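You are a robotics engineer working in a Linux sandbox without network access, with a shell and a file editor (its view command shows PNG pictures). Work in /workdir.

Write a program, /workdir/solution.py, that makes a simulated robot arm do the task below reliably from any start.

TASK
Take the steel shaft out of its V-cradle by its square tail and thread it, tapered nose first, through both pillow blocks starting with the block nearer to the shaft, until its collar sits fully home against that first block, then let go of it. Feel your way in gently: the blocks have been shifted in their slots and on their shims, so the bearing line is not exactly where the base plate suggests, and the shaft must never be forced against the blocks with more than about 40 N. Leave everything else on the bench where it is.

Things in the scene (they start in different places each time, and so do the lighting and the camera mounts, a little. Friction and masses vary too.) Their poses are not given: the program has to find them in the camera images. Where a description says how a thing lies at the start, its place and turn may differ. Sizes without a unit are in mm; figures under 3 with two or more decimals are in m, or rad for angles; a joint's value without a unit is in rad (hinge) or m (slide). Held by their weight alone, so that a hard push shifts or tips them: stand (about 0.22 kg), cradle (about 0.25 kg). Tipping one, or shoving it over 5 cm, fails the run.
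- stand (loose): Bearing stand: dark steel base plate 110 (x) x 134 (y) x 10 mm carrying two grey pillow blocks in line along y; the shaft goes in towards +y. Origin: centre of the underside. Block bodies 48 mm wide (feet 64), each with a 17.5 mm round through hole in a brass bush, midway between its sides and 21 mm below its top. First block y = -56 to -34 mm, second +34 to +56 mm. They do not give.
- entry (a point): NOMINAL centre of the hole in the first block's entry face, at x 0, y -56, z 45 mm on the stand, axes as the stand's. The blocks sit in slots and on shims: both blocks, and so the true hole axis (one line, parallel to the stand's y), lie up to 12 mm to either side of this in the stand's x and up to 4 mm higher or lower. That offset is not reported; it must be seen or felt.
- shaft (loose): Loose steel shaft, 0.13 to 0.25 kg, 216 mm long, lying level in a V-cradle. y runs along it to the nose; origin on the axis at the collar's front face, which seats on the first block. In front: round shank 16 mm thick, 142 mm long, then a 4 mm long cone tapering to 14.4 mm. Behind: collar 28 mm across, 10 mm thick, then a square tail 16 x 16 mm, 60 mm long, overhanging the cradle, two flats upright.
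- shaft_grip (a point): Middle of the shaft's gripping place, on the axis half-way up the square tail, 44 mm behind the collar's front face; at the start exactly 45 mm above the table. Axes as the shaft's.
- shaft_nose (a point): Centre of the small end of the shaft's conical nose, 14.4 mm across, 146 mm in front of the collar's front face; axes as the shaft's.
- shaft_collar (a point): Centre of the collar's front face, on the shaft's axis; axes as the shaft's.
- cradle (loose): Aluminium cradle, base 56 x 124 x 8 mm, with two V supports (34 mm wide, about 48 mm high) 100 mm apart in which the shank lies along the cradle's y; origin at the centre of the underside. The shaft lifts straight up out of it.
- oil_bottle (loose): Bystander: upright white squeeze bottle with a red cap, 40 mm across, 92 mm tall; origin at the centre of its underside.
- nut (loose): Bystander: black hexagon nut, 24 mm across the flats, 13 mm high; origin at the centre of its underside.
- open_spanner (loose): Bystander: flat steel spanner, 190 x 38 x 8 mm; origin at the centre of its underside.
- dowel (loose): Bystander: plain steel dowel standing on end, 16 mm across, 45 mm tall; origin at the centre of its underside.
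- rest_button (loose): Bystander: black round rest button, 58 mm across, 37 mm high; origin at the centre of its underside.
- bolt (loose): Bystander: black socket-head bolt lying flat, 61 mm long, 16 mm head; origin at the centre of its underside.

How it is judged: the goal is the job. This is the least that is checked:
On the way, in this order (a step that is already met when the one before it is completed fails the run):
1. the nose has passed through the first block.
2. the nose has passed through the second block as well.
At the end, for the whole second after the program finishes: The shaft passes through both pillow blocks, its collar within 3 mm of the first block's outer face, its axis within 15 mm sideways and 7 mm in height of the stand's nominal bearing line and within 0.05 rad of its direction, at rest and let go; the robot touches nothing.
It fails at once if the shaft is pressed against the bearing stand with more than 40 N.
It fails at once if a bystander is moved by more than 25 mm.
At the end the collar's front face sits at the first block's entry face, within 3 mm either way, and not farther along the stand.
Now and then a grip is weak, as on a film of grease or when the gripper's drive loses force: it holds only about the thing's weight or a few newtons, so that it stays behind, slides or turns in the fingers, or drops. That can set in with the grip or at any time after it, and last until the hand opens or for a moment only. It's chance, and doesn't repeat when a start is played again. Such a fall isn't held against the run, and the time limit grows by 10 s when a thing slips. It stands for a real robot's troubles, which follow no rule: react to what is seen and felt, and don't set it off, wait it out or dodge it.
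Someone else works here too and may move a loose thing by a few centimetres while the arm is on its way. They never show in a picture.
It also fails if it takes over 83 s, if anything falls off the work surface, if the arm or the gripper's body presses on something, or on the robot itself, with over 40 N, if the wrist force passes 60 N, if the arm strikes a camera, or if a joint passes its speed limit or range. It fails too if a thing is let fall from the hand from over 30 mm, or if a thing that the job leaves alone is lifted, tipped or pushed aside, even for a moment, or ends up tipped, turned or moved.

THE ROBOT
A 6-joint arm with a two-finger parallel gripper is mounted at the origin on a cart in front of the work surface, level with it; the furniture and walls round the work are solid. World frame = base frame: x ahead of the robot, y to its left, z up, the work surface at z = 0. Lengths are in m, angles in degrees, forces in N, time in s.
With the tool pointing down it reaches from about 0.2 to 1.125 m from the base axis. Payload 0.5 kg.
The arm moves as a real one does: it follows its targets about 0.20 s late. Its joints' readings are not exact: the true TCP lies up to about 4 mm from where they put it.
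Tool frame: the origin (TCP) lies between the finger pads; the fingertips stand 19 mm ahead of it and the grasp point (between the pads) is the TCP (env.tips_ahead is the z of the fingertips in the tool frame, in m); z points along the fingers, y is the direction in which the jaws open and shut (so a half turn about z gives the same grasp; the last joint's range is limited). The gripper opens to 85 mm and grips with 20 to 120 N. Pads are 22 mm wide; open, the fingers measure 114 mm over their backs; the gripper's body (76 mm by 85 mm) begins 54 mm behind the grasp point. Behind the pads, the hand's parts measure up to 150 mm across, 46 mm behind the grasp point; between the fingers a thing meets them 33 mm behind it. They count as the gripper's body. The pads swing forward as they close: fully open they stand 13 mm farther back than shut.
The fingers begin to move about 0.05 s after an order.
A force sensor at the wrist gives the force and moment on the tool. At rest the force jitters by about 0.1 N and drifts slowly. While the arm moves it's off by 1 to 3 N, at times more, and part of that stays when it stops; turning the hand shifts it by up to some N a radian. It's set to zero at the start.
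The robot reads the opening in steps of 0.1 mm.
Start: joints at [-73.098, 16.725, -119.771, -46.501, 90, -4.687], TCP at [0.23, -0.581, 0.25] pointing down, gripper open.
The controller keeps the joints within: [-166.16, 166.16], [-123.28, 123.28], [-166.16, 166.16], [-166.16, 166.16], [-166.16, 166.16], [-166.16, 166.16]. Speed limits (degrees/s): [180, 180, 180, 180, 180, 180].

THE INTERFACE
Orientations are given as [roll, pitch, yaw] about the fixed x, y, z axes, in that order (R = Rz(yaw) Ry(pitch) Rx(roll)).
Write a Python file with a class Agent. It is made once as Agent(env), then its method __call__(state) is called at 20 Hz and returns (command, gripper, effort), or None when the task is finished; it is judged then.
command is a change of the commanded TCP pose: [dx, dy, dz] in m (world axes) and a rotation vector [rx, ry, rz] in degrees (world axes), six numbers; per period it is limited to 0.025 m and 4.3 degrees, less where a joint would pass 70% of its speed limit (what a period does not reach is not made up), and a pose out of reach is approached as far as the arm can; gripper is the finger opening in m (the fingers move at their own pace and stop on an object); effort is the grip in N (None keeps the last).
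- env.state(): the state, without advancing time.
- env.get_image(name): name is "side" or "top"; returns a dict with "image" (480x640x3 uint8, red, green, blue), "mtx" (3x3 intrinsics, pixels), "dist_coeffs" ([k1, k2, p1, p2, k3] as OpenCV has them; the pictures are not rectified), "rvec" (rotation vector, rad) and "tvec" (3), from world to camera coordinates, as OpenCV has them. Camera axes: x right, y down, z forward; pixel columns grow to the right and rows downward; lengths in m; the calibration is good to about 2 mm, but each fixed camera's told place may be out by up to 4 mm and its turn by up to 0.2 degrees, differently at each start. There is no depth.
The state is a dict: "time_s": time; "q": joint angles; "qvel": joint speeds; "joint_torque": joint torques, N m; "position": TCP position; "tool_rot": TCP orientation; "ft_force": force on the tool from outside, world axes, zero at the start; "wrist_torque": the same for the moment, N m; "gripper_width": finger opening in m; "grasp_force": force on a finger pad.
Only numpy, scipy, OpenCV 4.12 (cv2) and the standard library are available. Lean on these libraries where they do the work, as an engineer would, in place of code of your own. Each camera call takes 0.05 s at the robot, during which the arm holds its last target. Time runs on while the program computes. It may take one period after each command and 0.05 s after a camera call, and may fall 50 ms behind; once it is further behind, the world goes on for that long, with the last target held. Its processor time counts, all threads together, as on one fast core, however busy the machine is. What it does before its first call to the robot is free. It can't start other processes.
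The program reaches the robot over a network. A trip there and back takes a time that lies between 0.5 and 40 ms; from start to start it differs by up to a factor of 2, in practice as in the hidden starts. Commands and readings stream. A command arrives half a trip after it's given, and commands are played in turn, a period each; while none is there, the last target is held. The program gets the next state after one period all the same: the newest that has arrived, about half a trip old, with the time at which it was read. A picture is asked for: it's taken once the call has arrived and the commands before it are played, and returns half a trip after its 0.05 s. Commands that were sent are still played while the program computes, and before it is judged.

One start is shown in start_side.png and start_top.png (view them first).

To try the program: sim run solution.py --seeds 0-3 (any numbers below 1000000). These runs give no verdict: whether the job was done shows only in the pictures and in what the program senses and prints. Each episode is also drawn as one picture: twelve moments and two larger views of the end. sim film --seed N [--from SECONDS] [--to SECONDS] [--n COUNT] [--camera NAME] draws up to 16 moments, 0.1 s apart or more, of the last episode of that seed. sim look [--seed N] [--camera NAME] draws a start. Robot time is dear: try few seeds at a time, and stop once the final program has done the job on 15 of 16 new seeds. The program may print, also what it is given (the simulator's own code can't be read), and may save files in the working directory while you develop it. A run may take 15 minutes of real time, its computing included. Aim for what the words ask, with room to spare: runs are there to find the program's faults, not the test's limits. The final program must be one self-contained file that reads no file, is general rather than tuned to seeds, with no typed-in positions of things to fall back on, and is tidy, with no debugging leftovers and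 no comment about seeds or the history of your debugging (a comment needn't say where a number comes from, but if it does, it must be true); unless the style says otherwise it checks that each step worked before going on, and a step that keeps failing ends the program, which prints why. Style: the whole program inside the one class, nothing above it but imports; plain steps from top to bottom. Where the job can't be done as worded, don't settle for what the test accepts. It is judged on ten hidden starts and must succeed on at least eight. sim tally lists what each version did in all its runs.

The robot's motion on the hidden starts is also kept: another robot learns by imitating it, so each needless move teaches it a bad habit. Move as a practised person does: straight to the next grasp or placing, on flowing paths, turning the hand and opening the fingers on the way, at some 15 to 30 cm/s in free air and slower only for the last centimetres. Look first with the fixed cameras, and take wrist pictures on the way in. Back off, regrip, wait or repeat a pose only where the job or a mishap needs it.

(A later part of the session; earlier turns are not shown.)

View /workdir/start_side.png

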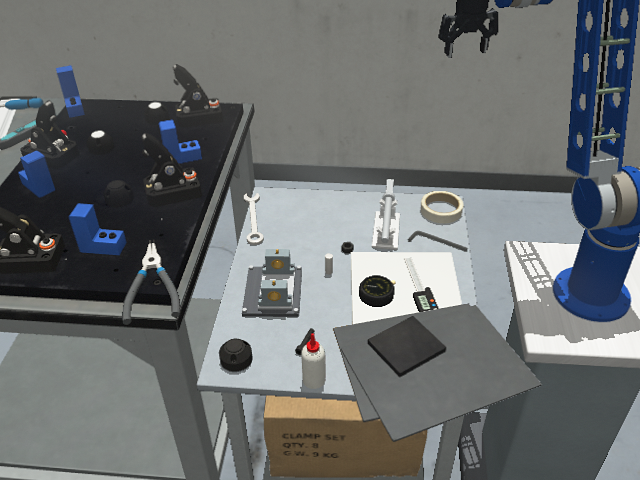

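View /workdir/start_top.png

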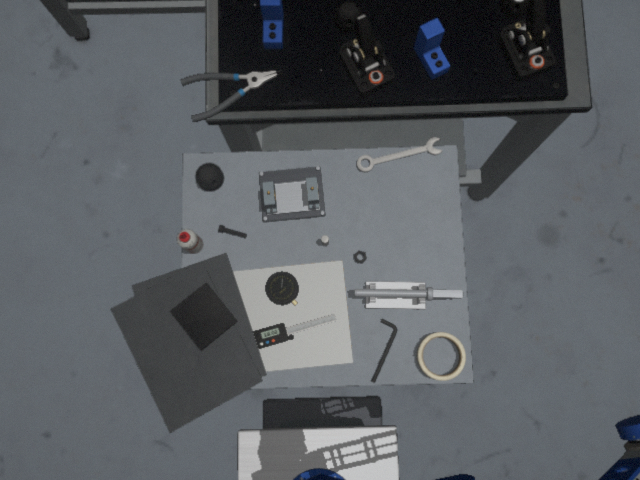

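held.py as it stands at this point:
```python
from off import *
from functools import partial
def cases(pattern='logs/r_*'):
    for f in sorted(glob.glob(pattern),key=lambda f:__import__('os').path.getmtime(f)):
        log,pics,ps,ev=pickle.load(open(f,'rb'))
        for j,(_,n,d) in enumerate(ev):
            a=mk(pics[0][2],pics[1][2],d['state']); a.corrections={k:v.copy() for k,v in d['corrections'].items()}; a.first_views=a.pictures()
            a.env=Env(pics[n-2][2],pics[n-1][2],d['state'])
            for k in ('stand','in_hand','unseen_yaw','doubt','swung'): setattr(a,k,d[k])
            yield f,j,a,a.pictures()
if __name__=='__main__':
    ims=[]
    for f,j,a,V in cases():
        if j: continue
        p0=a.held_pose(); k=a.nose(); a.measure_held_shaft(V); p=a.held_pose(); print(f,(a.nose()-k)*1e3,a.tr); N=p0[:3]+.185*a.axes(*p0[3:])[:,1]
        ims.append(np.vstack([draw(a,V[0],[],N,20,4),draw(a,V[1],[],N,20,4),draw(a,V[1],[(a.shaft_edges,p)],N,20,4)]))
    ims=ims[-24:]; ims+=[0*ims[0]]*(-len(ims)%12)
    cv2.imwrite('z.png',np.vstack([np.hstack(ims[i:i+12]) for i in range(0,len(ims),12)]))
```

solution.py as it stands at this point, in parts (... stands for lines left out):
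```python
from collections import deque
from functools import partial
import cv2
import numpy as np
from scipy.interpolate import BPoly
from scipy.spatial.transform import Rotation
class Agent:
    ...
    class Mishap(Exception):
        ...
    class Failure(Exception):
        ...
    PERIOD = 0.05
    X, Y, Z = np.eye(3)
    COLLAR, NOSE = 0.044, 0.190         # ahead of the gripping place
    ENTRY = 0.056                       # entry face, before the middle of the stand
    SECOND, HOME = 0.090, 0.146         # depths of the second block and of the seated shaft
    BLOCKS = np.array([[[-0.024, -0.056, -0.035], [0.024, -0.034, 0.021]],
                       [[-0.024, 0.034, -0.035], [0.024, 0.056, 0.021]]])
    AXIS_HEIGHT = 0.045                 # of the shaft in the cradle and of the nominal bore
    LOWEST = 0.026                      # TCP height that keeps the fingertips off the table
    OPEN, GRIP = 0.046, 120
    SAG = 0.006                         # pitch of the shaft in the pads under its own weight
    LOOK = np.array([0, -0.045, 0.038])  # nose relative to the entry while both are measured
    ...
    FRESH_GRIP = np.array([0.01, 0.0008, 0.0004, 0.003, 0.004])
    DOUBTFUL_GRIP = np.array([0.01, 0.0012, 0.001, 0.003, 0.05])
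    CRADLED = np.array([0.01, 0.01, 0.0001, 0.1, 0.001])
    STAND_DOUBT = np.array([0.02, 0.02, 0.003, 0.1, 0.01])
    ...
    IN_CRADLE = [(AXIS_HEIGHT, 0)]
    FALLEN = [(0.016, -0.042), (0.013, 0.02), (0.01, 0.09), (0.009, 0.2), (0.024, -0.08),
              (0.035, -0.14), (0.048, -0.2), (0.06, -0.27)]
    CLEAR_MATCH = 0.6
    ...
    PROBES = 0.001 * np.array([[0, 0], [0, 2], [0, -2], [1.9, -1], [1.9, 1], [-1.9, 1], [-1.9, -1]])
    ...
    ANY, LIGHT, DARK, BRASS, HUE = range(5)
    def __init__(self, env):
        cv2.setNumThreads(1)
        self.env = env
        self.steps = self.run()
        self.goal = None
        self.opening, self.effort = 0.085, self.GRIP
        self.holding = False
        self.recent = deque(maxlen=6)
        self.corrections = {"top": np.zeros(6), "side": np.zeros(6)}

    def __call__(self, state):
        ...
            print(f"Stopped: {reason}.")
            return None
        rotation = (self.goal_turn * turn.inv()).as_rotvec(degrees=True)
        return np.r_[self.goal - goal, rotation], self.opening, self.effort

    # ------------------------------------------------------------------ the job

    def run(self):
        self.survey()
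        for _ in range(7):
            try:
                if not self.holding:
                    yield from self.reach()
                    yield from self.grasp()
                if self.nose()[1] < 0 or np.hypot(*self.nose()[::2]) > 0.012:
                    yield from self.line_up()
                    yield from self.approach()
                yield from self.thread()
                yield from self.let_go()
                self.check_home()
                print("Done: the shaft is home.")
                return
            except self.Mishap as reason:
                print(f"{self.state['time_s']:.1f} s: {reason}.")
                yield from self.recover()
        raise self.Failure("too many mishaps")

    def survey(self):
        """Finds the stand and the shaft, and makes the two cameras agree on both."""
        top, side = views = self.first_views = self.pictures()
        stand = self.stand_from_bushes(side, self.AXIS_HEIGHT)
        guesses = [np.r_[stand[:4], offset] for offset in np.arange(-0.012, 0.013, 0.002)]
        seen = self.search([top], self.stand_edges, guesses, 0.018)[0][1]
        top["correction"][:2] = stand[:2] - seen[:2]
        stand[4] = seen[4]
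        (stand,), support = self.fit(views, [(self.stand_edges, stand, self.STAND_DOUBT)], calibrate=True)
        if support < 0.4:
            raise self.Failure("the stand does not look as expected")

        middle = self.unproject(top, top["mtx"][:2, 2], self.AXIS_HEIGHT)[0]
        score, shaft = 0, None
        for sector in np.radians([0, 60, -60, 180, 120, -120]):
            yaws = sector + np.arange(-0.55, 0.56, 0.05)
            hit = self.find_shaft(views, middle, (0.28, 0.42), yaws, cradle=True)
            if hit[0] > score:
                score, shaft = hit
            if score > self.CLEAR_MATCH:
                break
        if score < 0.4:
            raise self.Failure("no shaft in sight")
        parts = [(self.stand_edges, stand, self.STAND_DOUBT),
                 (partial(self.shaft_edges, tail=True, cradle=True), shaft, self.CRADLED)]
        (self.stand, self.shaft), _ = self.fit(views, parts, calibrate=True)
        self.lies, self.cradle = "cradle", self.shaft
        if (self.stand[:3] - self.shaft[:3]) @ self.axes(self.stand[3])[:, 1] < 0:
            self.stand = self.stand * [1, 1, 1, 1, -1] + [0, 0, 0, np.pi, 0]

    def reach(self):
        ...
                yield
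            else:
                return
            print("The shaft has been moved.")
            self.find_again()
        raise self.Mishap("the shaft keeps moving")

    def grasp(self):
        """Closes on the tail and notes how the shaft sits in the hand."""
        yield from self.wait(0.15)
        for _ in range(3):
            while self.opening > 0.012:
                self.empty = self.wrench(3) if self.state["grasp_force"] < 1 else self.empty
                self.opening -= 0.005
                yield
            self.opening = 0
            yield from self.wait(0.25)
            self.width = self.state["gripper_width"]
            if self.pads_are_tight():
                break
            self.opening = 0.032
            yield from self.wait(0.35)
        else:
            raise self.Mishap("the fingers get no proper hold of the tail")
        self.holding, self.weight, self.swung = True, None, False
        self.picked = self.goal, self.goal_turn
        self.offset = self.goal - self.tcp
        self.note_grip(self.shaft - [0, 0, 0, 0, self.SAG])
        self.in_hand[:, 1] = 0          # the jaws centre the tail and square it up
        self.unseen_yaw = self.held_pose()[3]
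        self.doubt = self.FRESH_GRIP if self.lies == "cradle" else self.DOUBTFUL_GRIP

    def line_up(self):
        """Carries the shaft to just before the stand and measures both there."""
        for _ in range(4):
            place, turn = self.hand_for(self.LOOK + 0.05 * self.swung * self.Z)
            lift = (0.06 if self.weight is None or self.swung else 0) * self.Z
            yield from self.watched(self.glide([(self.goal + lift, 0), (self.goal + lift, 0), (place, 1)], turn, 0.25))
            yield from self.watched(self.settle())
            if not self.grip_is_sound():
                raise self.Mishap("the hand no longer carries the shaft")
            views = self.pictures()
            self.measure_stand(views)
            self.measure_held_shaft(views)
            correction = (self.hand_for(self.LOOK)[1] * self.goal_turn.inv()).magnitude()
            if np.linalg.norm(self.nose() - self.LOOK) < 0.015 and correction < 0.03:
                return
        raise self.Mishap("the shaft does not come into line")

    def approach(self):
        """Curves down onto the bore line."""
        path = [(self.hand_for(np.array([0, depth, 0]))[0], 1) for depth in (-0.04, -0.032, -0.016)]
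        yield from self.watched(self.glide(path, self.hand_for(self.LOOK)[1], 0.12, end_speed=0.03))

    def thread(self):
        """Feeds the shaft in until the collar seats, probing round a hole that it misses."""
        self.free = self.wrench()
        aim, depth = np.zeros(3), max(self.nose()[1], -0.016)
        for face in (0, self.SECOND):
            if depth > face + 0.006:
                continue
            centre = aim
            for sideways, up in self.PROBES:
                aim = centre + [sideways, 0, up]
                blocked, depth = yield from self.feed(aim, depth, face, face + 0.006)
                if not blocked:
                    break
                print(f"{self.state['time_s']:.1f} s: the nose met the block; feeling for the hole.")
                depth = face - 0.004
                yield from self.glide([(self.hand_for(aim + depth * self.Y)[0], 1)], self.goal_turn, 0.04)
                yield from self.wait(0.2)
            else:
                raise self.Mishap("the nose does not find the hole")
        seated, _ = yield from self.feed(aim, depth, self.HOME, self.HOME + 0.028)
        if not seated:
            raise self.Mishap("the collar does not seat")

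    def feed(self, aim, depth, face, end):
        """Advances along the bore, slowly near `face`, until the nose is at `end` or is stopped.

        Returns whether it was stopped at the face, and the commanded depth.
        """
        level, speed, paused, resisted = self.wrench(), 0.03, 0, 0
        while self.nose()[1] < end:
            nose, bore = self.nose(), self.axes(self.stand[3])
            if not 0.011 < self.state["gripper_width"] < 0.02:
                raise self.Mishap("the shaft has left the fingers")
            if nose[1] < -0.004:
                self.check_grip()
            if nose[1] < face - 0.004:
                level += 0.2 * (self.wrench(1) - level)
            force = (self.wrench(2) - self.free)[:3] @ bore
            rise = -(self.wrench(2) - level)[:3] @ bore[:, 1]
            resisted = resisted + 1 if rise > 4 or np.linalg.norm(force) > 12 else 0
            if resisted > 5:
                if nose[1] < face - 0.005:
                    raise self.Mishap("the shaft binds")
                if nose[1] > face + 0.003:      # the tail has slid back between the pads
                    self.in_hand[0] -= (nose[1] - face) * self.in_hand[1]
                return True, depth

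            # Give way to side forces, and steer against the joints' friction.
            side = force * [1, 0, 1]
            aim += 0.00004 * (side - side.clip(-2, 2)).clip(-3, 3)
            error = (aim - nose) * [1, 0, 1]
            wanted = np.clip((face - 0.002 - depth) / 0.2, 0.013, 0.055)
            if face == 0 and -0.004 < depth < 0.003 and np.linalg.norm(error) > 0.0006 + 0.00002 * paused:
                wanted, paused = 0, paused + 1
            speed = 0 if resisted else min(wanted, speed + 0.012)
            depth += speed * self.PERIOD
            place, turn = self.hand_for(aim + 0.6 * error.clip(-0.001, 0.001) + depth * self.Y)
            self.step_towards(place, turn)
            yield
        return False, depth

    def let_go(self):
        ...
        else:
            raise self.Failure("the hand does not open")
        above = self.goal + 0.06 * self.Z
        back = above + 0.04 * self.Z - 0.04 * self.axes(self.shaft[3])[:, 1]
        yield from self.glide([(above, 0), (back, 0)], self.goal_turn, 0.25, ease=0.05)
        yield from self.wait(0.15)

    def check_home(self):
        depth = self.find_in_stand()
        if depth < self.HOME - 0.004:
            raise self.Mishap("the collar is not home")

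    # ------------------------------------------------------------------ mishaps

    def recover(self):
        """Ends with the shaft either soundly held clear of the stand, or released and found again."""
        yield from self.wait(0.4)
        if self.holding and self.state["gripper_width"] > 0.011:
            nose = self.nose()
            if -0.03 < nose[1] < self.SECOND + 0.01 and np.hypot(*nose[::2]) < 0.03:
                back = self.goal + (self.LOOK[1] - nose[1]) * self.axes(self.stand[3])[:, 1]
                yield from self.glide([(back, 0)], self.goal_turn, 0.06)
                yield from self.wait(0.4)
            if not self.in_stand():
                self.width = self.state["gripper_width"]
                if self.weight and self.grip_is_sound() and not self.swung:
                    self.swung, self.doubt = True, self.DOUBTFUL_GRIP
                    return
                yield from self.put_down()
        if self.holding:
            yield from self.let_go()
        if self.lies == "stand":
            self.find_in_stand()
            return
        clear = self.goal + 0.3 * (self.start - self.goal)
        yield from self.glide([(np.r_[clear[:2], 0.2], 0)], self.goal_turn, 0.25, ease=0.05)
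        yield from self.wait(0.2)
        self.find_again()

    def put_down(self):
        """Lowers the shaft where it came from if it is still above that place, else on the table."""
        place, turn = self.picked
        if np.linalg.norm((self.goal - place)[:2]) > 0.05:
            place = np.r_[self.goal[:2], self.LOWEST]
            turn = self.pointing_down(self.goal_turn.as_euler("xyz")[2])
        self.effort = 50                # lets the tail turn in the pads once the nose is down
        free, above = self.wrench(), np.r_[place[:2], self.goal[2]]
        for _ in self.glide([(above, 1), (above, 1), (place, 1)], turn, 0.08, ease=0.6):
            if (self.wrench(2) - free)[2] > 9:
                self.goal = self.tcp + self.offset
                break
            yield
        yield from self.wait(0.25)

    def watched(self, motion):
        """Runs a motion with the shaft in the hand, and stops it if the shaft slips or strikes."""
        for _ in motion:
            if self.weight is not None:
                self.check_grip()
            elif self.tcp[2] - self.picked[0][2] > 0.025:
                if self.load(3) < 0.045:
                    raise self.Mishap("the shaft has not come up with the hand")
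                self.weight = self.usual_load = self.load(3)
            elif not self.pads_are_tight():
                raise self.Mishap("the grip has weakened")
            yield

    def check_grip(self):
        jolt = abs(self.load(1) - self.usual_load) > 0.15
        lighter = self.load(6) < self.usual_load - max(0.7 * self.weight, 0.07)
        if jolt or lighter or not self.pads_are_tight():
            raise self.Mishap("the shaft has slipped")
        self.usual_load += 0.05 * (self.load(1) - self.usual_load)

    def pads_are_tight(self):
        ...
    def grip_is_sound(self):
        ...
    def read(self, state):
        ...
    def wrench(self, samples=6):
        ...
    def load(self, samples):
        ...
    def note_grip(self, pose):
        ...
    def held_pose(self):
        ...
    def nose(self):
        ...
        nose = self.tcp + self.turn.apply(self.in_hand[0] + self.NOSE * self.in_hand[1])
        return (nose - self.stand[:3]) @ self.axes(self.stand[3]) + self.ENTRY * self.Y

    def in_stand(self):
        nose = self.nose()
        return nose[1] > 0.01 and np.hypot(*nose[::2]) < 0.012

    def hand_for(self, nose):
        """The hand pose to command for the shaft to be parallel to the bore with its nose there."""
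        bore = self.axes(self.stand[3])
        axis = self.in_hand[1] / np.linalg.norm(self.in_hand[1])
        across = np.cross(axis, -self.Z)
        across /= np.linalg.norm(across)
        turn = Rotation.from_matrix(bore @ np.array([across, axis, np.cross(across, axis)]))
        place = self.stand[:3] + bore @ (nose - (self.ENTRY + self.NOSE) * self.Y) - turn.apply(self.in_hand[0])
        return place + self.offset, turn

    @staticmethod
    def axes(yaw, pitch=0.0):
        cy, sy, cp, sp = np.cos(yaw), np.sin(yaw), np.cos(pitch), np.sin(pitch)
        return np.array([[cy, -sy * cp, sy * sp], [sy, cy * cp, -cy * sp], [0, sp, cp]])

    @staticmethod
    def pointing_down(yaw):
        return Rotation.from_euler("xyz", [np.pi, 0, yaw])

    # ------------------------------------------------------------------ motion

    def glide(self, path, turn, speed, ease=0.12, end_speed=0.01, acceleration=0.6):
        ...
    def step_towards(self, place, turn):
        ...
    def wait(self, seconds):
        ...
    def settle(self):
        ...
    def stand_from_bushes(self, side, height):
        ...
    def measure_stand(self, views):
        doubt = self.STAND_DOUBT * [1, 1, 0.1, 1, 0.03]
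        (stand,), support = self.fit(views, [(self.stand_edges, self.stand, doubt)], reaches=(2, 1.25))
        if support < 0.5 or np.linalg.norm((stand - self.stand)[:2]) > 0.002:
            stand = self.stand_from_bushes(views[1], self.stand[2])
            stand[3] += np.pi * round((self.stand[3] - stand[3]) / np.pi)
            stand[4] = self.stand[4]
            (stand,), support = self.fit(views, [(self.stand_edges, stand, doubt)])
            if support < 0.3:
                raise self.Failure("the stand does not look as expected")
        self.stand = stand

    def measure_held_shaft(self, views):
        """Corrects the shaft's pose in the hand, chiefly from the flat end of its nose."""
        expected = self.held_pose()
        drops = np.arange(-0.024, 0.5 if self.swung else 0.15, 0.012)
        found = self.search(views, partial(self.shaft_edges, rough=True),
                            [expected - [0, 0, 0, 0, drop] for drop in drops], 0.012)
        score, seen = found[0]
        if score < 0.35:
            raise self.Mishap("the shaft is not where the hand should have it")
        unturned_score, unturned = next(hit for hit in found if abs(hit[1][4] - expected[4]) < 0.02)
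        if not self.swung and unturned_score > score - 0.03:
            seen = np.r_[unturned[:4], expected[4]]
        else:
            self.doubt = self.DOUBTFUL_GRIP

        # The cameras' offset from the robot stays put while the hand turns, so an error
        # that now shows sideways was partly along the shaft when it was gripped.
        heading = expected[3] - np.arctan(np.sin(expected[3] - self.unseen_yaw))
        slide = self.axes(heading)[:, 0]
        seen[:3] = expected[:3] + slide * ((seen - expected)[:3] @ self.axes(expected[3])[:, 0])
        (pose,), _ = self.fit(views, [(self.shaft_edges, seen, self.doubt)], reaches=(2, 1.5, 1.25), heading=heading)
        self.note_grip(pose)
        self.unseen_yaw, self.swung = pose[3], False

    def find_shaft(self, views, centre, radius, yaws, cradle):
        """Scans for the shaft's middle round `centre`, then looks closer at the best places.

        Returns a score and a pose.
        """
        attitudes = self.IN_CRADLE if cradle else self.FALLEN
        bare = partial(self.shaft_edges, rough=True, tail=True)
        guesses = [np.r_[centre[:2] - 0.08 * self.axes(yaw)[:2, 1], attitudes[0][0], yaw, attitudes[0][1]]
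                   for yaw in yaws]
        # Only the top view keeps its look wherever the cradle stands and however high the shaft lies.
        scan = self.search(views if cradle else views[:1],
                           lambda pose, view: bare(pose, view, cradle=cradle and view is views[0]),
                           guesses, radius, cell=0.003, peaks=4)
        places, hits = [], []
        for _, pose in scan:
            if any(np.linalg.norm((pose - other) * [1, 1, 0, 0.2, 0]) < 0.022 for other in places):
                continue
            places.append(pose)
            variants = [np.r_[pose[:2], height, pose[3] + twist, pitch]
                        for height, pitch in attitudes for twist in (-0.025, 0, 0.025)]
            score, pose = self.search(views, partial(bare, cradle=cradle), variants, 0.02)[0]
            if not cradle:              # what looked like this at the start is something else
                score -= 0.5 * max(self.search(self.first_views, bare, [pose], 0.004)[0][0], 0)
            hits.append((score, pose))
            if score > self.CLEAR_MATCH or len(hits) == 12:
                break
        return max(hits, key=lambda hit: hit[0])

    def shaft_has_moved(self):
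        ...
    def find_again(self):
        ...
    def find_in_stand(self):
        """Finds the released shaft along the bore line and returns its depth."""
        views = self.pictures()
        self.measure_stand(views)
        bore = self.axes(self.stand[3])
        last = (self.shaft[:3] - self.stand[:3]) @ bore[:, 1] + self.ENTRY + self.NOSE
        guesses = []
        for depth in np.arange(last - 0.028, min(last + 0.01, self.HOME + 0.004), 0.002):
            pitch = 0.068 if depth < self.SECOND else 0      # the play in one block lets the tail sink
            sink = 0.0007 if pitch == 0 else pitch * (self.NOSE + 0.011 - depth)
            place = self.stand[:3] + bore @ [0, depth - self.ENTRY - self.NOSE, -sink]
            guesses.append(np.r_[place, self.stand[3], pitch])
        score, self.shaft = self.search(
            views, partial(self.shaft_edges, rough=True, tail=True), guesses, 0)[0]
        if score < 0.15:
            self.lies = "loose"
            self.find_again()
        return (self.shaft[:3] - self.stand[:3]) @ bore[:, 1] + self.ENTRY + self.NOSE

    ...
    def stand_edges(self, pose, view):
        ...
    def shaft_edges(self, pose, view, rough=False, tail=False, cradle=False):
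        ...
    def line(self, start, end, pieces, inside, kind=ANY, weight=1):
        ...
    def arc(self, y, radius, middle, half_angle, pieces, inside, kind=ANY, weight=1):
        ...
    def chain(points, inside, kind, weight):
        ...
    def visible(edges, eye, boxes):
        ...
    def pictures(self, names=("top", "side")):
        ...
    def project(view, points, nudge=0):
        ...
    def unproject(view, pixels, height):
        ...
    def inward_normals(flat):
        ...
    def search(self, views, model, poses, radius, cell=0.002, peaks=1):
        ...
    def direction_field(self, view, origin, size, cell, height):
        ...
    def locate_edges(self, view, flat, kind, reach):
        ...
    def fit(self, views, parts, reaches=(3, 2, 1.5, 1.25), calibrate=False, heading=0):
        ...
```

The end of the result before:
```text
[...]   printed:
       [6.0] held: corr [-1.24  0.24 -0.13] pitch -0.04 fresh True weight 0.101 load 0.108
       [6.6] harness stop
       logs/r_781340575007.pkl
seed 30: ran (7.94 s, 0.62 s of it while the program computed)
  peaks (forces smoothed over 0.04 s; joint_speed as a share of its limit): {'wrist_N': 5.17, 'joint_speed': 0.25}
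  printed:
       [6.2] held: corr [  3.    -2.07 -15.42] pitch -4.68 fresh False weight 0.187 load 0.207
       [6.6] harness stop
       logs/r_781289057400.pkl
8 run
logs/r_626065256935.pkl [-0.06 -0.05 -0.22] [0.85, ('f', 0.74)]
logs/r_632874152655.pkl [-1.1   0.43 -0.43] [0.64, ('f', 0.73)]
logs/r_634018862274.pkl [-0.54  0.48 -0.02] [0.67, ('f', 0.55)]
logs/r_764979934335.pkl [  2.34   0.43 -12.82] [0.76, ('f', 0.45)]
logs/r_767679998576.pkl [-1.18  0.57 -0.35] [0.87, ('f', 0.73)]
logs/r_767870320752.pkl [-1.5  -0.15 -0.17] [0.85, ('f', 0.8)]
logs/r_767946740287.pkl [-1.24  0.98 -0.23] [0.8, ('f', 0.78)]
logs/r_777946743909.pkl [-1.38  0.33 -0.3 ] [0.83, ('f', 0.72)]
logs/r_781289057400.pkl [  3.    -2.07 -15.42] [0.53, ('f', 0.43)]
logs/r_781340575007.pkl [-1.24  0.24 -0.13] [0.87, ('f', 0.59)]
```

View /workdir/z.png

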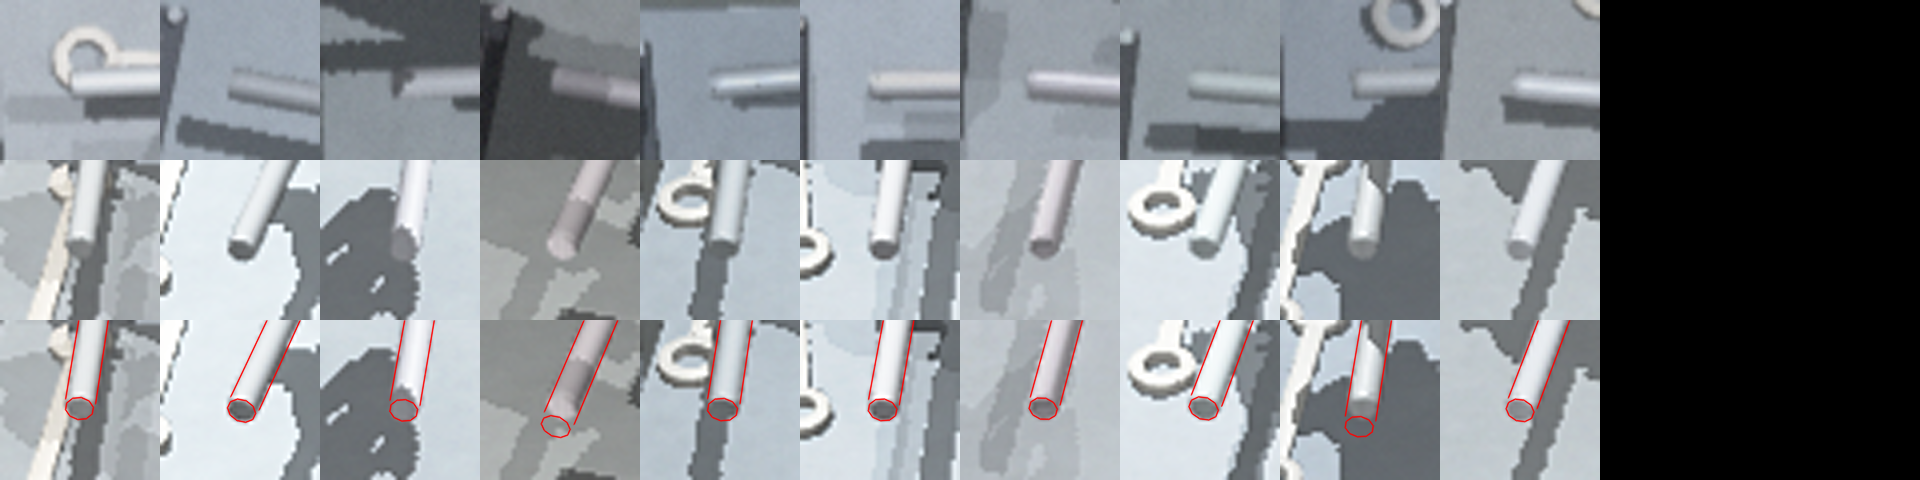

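```bash
cd /workdir; cat > held2.py <<'E'
from held import *
import itertools
def old():
    C=pickle.load(open('cases.pkl','rb')); last=None
    for c in C:
        if c['truth'] is None or c['tag'] not in('pre','pre3'): continue
        if c['f']!=last:
            log,pics,notes=pickle.load(open(c['f'],'rb')); last=c['f']; a0=mk(*c['start'],pics[0][2]); a0.survey()
        a=mk(*c['c'],c['st']); a.corrections=a0.corrections; a.stand=a0.stand; a.shaft=a0.shaft
        a.read(notes['grasp']); a.note_grip(a.shaft-[0,0,0,0,a.SAG]); a.in_hand[:,1]=0; a.unseen_yaw=a.held_pose()[3]; a.doubt=a.FRESH_GRIP; a.swung=False
        V=a.pictures(); a.measure_stand(V); a.truth=c['truth']+[0,56,0]
        yield c['f'],c['tag'],a,V
ALL=[x for x in cases() if x[1]==0 and x[2].doubt[4]<.01]+list(old())
if __name__=='__main__':
  for f,j,a,V in ALL:
    e=a.held_pose(); drops=np.arange(-.2,.2,.01); poses=[e-[0,0,0,0,d] for d in drops]; out=[]
    def variant(light,disc):
        def m(p,v):
            pl,k,w=a.shaft_edges(p,v,rough=True); w=w.copy()
            if v is V[1]: w[w==4]=light; w[-10:]=disc
            return pl,k,w
        return m
    for light,disc in ((4,.5),(0,2),(0,4),(1,3)):
        h=a.search(V,variant(light,disc),poses,.012); ok=[abs(p[4]-e[4])<.016 for _,p in h]
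        out.append([s for (s,p),o in zip(h,ok) if o][0]-[s for (s,p),o in zip(h,ok) if not o and abs(p[4]-e[4])>.03][0])
    # disc alone, side view, 1 mm cells, round the lateral position found
    p=h[0][1]; lat=((p-e)[:3]@a.axes(e[3])[:,0])*a.axes(e[3])[:,0]; res=[]
    pl,k,w=a.shaft_edges(e,V[1]); 
    for d in np.arange(-.2,.2,.004):
        for x in np.arange(-.003,.0031,.001):
            q=e+np.r_[lat+x*a.axes(e[3])[:,0],0,-d]; fl=a.project(V[1],pl(q)[-10:]); n,o,c=a.locate_edges(V[1],fl,k[-10:],1.); res.append(((c*np.exp(-(o/.5)**2)).mean(),d,x))
    res=np.array(res); ok=abs(res[:,1])<.016; far=abs(res[:,1])>.03
    print(f[7:13],np.array(out),'disc',np.array([res[ok,0].max(),res[far,0].max()]),res[res[:,0].argmax(),1:]*[190,1e3])
E
OMP_NUM_THREADS=1 python3 held2.py
```

```text
626065 [0.02 0.04 0.05 0.05] disc [0.61 0.53] [0.76 0.  ]
632874 [0.06 0.05 0.03 0.04] disc [0.82 0.44] [ 0.76 -1.  ]
634018 [0.04 0.01 0.01 0.01] disc [0.53 0.47] [ 0.76 -1.  ]
764979 [-0.03  0.08  0.1   0.09] disc [0.7  0.32] [0.76 0.  ]
767679 [-0.02 -0.02 -0.03 -0.03] disc [0.64 0.45] [ 0.76 -1.  ]
767870 [0.03 0.01 0.   0.  ] disc [0.78 0.48] [ 0. -2.]
767946 [0.03 0.03 0.03 0.03] disc [0.76 0.41] [ 1.52 -1.  ]
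777946 [0.05 0.05 0.04 0.04] disc [0.84 0.62] [ 0.76 -1.  ]
781289 [-0.09 -0.05 -0.04 -0.04] disc [0.66 0.43] [ 1.52 -2.  ]
781340 [0.05 0.05 0.05 0.05] disc [0.75 0.45] [ 0. -1.]
162265 [0.06 0.07 0.08 0.08] disc [0.75 0.45] [ 0. -1.]
261546 [0.04 0.03 0.03 0.04] disc [0.6  0.41] [0.76 1.  ]
261546 [0.05 0.04 0.04 0.05] disc [0.65 0.48] [0.76 0.  ]
262576 [-0.02  0.01  0.02  0.02] disc [0.58 0.41] [ 1.52 -1.  ]
262576 [0.01 0.06 0.06 0.07] disc [0.55 0.43] [ 1.52 -1.  ]
265326 [0.02 0.03 0.02 0.03] disc [0.74 0.54] [-0.76 -2.  ]
265326 [-0.   -0.01 -0.01 -0.01] disc [0.87 0.51] [-0.76 -2.  ]
298469 [-0.01 -0.01 -0.01 -0.01] disc [0.58 0.48] [ 1.52 -1.  ]
298469 [-0.04 -0.04 -0.04 -0.04] disc [0.61 0.55] [ 1.52 -1.  ]
```

```bash
cd /workdir; python3 - <<'E'
s=open('solution.py').read()
def cut(a,b,new):
    global s
    i=s.index(a); j=s.index(b,i); s=s[:i]+new+s[j:]
def rep(a,b):
    global s
    assert a in s,a; s=s.replace(a,b)
cut("    def run(self):","    def survey",'''    def run(self):
        self.survey()
        for attempt in range(8):
            try:
                if attempt:
                    yield from self.recover()
                if not self.holding:
                    yield from self.reach()
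                    yield from self.grasp()
                if not self.in_stand():
                    yield from self.line_up()
                    yield from self.approach()
                yield from self.thread()
                yield from self.let_go()
                self.check_home()
                print("Done: the shaft is home.")
                return
            except self.Mishap as reason:
                print(f"{self.state['time_s']:.1f} s: {reason}.")
        raise self.Failure("too many mishaps")

''')
cut("    def grasp(self):","    def line_up",'''    def grasp(self):
        """Closes on the tail and notes how the shaft sits in the hand."""
        yield from self.wait(0.15)
        self.empty = self.wrench(3)
        while self.opening > 0.012:
            self.opening -= 0.005
            yield
        self.opening = 0
        yield from self.wait(0.25)
        self.width = self.state["gripper_width"]
        self.picked, self.offset = (self.goal, self.goal_turn), self.goal - self.tcp
        self.note_grip(self.shaft - [0, 0, 0, 0, self.SAG])
        self.in_hand[:, 1] = 0          # the jaws centre the tail and square it up
        self.unseen_yaw = self.held_pose()[3]
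        self.doubt = self.FRESH_GRIP if self.lies == "cradle" else self.DOUBTFUL_GRIP
        self.holding, self.weight = True, None
        self.measured = self.slipped = self.hopeless = False
        if not self.pads_are_tight():
            raise self.Mishap("the fingers have no proper hold of the tail")

''')
cut("    def line_up","    def feed",'''    def line_up(self):
        """Carries the shaft to just before the stand and measures both there."""
        for _ in range(4):
            if self.measured:
                return
            place, turn = self.hand_at_bore(self.LOOK + 0.05 * self.slipped * self.Z)
            above = self.goal + (0.06 if self.weight is None or self.slipped else 0) * self.Z
            yield from self.watched(self.glide([(above, 0), (above, 0), (place, 1)], turn, 0.25))
            yield from self.watched(self.settle())
            if not self.grip_is_sound():
                raise self.Mishap("the hand no longer carries the shaft")
            views = self.pictures()
            self.measure_stand(views)
            self.measure_held_shaft(views)
            correction = (self.hand_at_bore(self.LOOK)[1] * self.goal_turn.inv()).magnitude()
            self.measured = np.linalg.norm(self.nose() - self.LOOK) < 0.045 and correction < 0.06
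        self.hopeless = not self.measured
        if self.hopeless:
            raise self.Mishap("the shaft does not come into line")

    def approach(self):
        """Curves onto the bore line."""
        path = [(self.hand_at_bore(depth * self.Y)[0], 1) for depth in (-0.04, -0.032, -0.016)]
        yield from self.watched(self.glide(path, self.hand_at_bore(self.LOOK)[1], 0.15, end_speed=0.03))

    def thread(self):
        """Feeds the shaft in until the collar seats, probing round a hole that it misses."""
        self.free = self.wrench()
        aim, depth = np.zeros(3), max(self.nose()[1], -0.016)
        if depth < 0:
            _, depth = yield from self.feed(aim, depth, 0, -0.008)
            self.check_stand()
        for face in (0, self.SECOND):
            centre = aim
            for sideways, up in self.PROBES:
                aim = centre + [sideways, 0, up]
                blocked, depth = yield from self.feed(aim, depth, face, face + 0.006)
                if not blocked:
                    break
                print(f"{self.state['time_s']:.1f} s: the nose has met a block; feeling for the hole.")
                depth = face - 0.004
                yield from self.glide([(self.hand_at_bore(aim + depth * self.Y)[0], 1)], self.goal_turn, 0.04)
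                yield from self.wait(0.35)
                self.check_stand()
                if face == 0 and not self.grip_is_sound():
                    self.note_slip()
            else:
                self.hopeless = True
                raise self.Mishap("the nose does not find the hole")
            if face == 0:
                self.check_stand()
        seated, _ = yield from self.feed(aim, depth, self.HOME, self.HOME + 0.028)
        if not seated:
            self.hopeless = True
            raise self.Mishap("the collar does not seat")

''')
rep("level, speed, paused, resisted = self.wrench(), 0.03, 0, 0","level, speed, paused, resisted = self.wrench(3), 0.03, 0, 0")
rep('''                if nose[1] < face - 0.005:
''','''                if nose[1] < face - 0.005:
                    self.hopeless = self.in_stand()
''')
rep("place, turn = self.hand_for(aim + 0.6 * error.clip(-0.001, 0.001) + depth * self.Y)\n            self.step_towards(place, turn)","self.step_towards(*self.hand_at_bore(aim + 0.6 * error.clip(-0.0015, 0.0015) + depth * self.Y))")
cut("    def check_home","    def watched",'''    def check_home(self):
        if self.find_in_stand() < self.HOME - 0.003:
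            raise self.Mishap("the collar is not home")

    # ------------------------------------------------------------------ mishaps

    def recover(self):
        """Ends with the shaft either soundly held, or released and found again."""
        if self.holding and self.weight is None and self.goal[2] - self.picked[0][2] < 0.01 and self.regrips < 2:
            self.regrips += 1           # the shaft has not left its place
            self.goal, self.opening, self.holding = self.picked[0], 0.034, False
            yield from self.wait(0.2)
            yield from self.grasp()
            return
        yield from self.wait(0.3)
        to_cradle = False
        if self.holding and self.state["gripper_width"] > 0.011:
            yield from self.withdraw()
            if not self.in_stand():
                self.width = self.state["gripper_width"]
                sound = self.weight is not None and self.grip_is_sound()
                if sound and not self.hopeless:
                    return
                to_cradle = sound or np.linalg.norm((self.held_pose() - self.cradle)[:2]) < 0.05
                yield from self.put_down(to_cradle)
        if self.holding:
            yield from self.let_go()
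        if self.lies == "stand":
            self.find_in_stand()
            return
        if not to_cradle:
            clear = self.goal + 0.3 * (self.start - self.goal)
            yield from self.glide([(np.r_[clear[:2], 0.2], 0)], self.goal_turn, 0.25, ease=0.05)
            yield from self.wait(0.2)
        self.find_again()

    def withdraw(self):
        """Draws the nose straight back from the stand, unless both blocks already carry the shaft."""
        nose = self.nose()
        if -0.012 < nose[1] < self.SECOND + 0.015 and np.hypot(*nose[::2]) < 0.06:
            back = self.goal - (nose[1] + 0.025) * self.axes(self.stand[3])[:, 1]
            yield from self.glide([(back, 0)], self.goal_turn, 0.06)
            yield from self.wait(0.3)

    def put_down(self, to_cradle):
        """Lowers the shaft into the cradle, or onto the table below the hand."""
        if to_cradle:
            place, turn = self.hand_for(self.cradle[:3], self.axes(self.cradle[3]))
        else:
            place, turn = np.r_[self.goal[:2], self.LOWEST], self.pointing_down(self.goal_turn.as_euler("xyz")[2])
        height = max(self.goal[2], place[2] + min(np.linalg.norm((place - self.goal)[:2]), 0.08))
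        path = [(np.r_[self.goal[:2], height], 0)] + [(np.r_[place[:2], height], 1)] * 2 + [(place, 1)]
        free = self.wrench()
        for _ in self.glide(path, turn, 0.2, ease=0.6):
            if self.goal[2] - place[2] < 0.04:
                self.effort = 60        # lets the tail turn in the pads once the nose is down
            if (self.wrench(2) - free)[2] > 9:
                self.goal = self.tcp + self.offset
                break
            yield
        yield from self.wait(0.25)

''')
rep("        self.holding = False\n","        self.holding, self.regrips = False, 0\n")
rep('''            raise self.Mishap("the shaft has slipped")
        self.usual_load += 0.05 * (self.load(1) - self.usual_load)
''','''            self.note_slip()
        self.usual_load += 0.05 * (self.load(1) - self.usual_load)

    def note_slip(self):
        self.hopeless = self.slipped
        self.slipped, self.measured, self.doubt = True, False, self.DOUBTFUL_GRIP
        raise self.Mishap("the shaft has slipped")

    def check_stand(self):
        before = self.stand
        self.measure_stand(self.pictures(["side"]))
        if np.linalg.norm((self.stand - before) * [1, 1, 0, 0.056, 0]) > 0.003:
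            raise self.Mishap("the stand has been moved")
''')
cut("    def hand_for(self, nose):","    @staticmethod\n    def axes",'''    def hand_for(self, place, axes):
        """The hand pose to command for the held shaft to have its gripping place and axes there."""
        axis = self.in_hand[1] / np.linalg.norm(self.in_hand[1])
        across = np.cross(axis, -self.Z)
        across /= np.linalg.norm(across)
        turn = Rotation.from_matrix(axes @ np.array([across, axis, np.cross(across, axis)]))
        return place - turn.apply(self.in_hand[0]) + self.offset, turn

    def hand_at_bore(self, nose):
        """The same for the shaft to be parallel to the bore, with its nose there relative to the entry."""
        bore = self.axes(self.stand[3])
        return self.hand_for(self.stand[:3] + bore @ (nose - (self.ENTRY + self.NOSE) * self.Y), bore)

''')
rep("self.STAND_DOUBT * [1, 1, 0.1, 1, 0.03]","self.STAND_DOUBT * [1, 1, 0.01, 1, 0.01]")
rep("self.stand_from_bushes(views[1], self.stand[2])","self.stand_from_bushes(views[-1], self.stand[2])")
cut("    def measure_held_shaft","    def find_shaft",'''    def measure_held_shaft(self, views):
        """Corrects the shaft's pose in the hand, chiefly from the flat end of its nose."""
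        expected = self.held_pose()
        guesses = [expected - [0, 0, 0, 0, drop] for drop in np.arange(-0.03, 0.5 if self.slipped else 0.13, 0.03)]
        _, rough = self.search(views, partial(self.shaft_edges, rough=True), guesses, 0.012)[0]

        # The cameras' offset from the robot stays put while the hand turns, so an error
        # that now shows sideways was partly along the shaft when it was gripped.
        heading = expected[3] - np.arctan(np.sin(expected[3] - self.unseen_yaw))
        sideways = (rough - expected)[:3] @ self.axes(expected[3])[:, 0]
        pitch = rough[4] if self.slipped else expected[4] - 0.05
        guesses = np.array([np.r_[expected[:3] + (sideways + shift) * self.axes(heading)[:, 0], expected[3], pitch + tilt]
                            for shift in np.arange(-0.004, 0.0041, 0.001) for tilt in np.arange(-0.1, 0.101, 0.005)])
        scores = self.nose_end_scores(views[1], guesses)
        unturned = abs(guesses[:, 4] - expected[4]) < 0.013
        best = np.argmax(scores + (0.03 if self.slipped else 0.15) * unturned)
        if scores[best] < 0.35:
            self.note_slip()
        seen = guesses[best]
        if not unturned[best]:
            self.doubt = self.DOUBTFUL_GRIP
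        elif self.doubt is self.FRESH_GRIP:
            seen[4] = expected[4]
        (pose,), _ = self.fit(views, [(self.shaft_edges, seen, self.doubt)], reaches=(1.5, 1.25), heading=heading)
        self.note_grip(pose)
        self.unseen_yaw, self.slipped = pose[3], False

    def nose_end_scores(self, view, poses):
        """For each shaft pose, how much of the rim of the nose's flat end the picture shows."""
        rim = self.arc(self.NOSE, 0.0072, 0, np.pi, 10, self.NOSE * self.Y)[:, :9].reshape(-1, 3, 3)
        flat = self.project(view, np.vstack([rim @ self.axes(*pose[3:]).T + pose[:3] for pose in poses]))
        _, offsets, confidence = self.locate_edges(view, flat, self.ANY, 1)
        return (confidence * np.exp(-(offsets / 0.5) ** 2)).reshape(len(poses), -1).mean(axis=1)

''')
rep('''self.HOME + 0.004), 0.002):''','''self.HOME + 0.003), 0.001):''')
cut("        score, self.shaft = self.search(\n","        return (self.shaft[:3] - self.stand[:3])",'''        scores, poses = zip(*self.search(views, partial(self.shaft_edges, rough=True, tail=True), guesses, 0))
        scores = scores + self.nose_end_scores(views[1], poses)
        self.shaft = poses[scores.argmax()]
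        if scores.max() < 0.45:
            self.lies = "loose"
            raise self.Mishap("the shaft is not in the stand")
''')
open('solution.py','w').write(s)
E
sed -i 's/swung/slipped/g' harness.py; sed -i "s/for k in ('stand','in_hand','unseen_yaw','doubt','swung'): setattr(a,k,d\[k\])/for k in ('stand','in_hand','unseen_yaw'): setattr(a,k,d[k])\n            a.doubt=a.FRESH_GRIP if d['doubt'][4]<.01 else a.DOUBTFUL_GRIP; a.slipped=d.get('slipped',d.get('swung'))/" held.py; sed -i 's/a.swung/a.slipped/' held2.py
cat > held3.py <<'E'
from held2 import *
for f,j,a,V in ALL:
    k=a.nose(); ih=a.in_hand.copy(); e=a.held_pose(); uy=a.unseen_yaw; t=time.process_time(); a.measure_held_shaft(V); t=time.process_time()-t; n0=a.nose(); fr=a.doubt is a.FRESH_GRIP; o=[]
    for d in (0.0,.06,.25):
        a.note_grip(e+[0,0,0,0,d]); a.slipped=True; a.doubt=a.DOUBTFUL_GRIP; a.unseen_yaw=uy; a.measure_held_shaft(V); o.append((a.nose()-n0)*1e3)
    print(f[7:13],round(t,2),fr,(n0-k)*1e3,'err',n0*1e3-a.truth if hasattr(a,'truth') else '','slipmode',*o)
for f in glob.glob('logs/r_*'):
    log,pics,ps,ev=pickle.load(open(f,'rb'))
    if pics[-1][0]!='let_go' : continue
    d=ev[-1][2]; a=mk(pics[-2][2],pics[-1][2],d['state']); a.corrections=d['corrections']; a.stand=d['stand']; F=a.axes(a.stand[3]); a.shaft=np.r_[a.stand[:3]-.1*F[:,1],a.stand[3],0]
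    t=time.process_time(); print(f,a.find_in_stand(),a.tr,time.process_time()-t)
E
OMP_NUM_THREADS=1 python3 held3.py
```

```text
626065 0.06 True [ 0.01 -0.05 -0.2 ] err  slipmode [ 0.03 -0.07 -0.18] [ 0.03 -0.07 -0.18] [ 0.03 -0.07 -0.18]
632874 0.06 True [-1.09  0.43 -0.43] err  slipmode [-0.01  0.07 -0.11] [-0.01  0.07 -0.11] [-0.01  0.07 -0.11]
634018 0.06 True [-0.52  0.49 -0.02] err  slipmode [0.03 0.15 0.17] [0.03 0.15 0.17] [0.   0.16 0.15]
764979 0.06 True [-0.23  0.16 -0.2 ] err  slipmode [ 0.04 -0.03 -0.19] [ 0.04 -0.03 -0.19] [ 0.04 -0.03 -0.18]
767679 0.06 True [-1.17  0.57 -0.36] err  slipmode [-0.   -0.26 -0.4 ] [-0.   -0.26 -0.4 ] [-0.   -0.23 -0.38]
767870 0.06 True [-1.44 -0.14 -0.18] err  slipmode [-0.01  0.03 -0.08] [-0.01  0.03 -0.08] [-0.01  0.02 -0.08]
767946 0.06 True [-1.23  0.97 -0.24] err  slipmode [ 0.02  0.09 -0.02] [ 0.02  0.09 -0.02] [ 0.    0.08 -0.02]
777946 0.06 True [-1.38  0.33 -0.3 ] err  slipmode [ 0.07 -0.28 -0.35] [ 0.07 -0.28 -0.35] [ 0.07 -0.29 -0.36]
781289 0.06 True [ 0.51  0.61 -0.64] err  slipmode [ 0.27 -1.69 -1.75] [ 0.27 -1.69 -1.75] [ 0.27 -1.69 -1.75]
781340 0.06 True [-1.24  0.22 -0.11] err  slipmode [ 0.04 -0.15 -0.19] [ 0.04 -0.15 -0.19] [ 0.01 -0.12 -0.19]
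162265 0.06 True [-0.87 -0.24  0.03] err [ 0.05 -0.08  0.04] slipmode [ 0.02 -0.12 -0.11] [ 0.02 -0.12 -0.11] [ 0.02 -0.12 -0.11]
261546 0.06 True [-0.9   0.11 -0.31] err [ 0.23  0.21 -0.33] slipmode [-0.04 -0.11 -0.37] [-0.04 -0.11 -0.37] [-0.03 -0.11 -0.38]
261546 0.06 True [-1.38  0.25 -0.24] err [-0.51  0.34 -0.26] slipmode [-0.03  0.   -0.1 ] [-0.03  0.   -0.1 ] [-0.04  0.03 -0.08]
Traceback (most recent call last):
  File "/workdir/held3.py", line 3, in <module>
    k=a.nose(); ih=a.in_hand.copy(); e=a.held_pose(); uy=a.unseen_yaw; t=time.process_time(); a.measure_held_shaft(V); t=time.process_time()-t; n0=a.nose(); fr=a.doubt is a.FRESH_GRIP; o=[]
                                                                                              ~~~~~~~~~~~~~~~~~~~~^^^
  File "/workdir/solution.py", line 533, in measure_held_shaft
    self.note_slip()
    ~~~~~~~~~~~~~~^^
  File "/workdir/solution.py", line 377, in note_slip
    raise self.Mishap("the shaft has slipped")
solution.Agent.Mishap: the shaft has slipped
```

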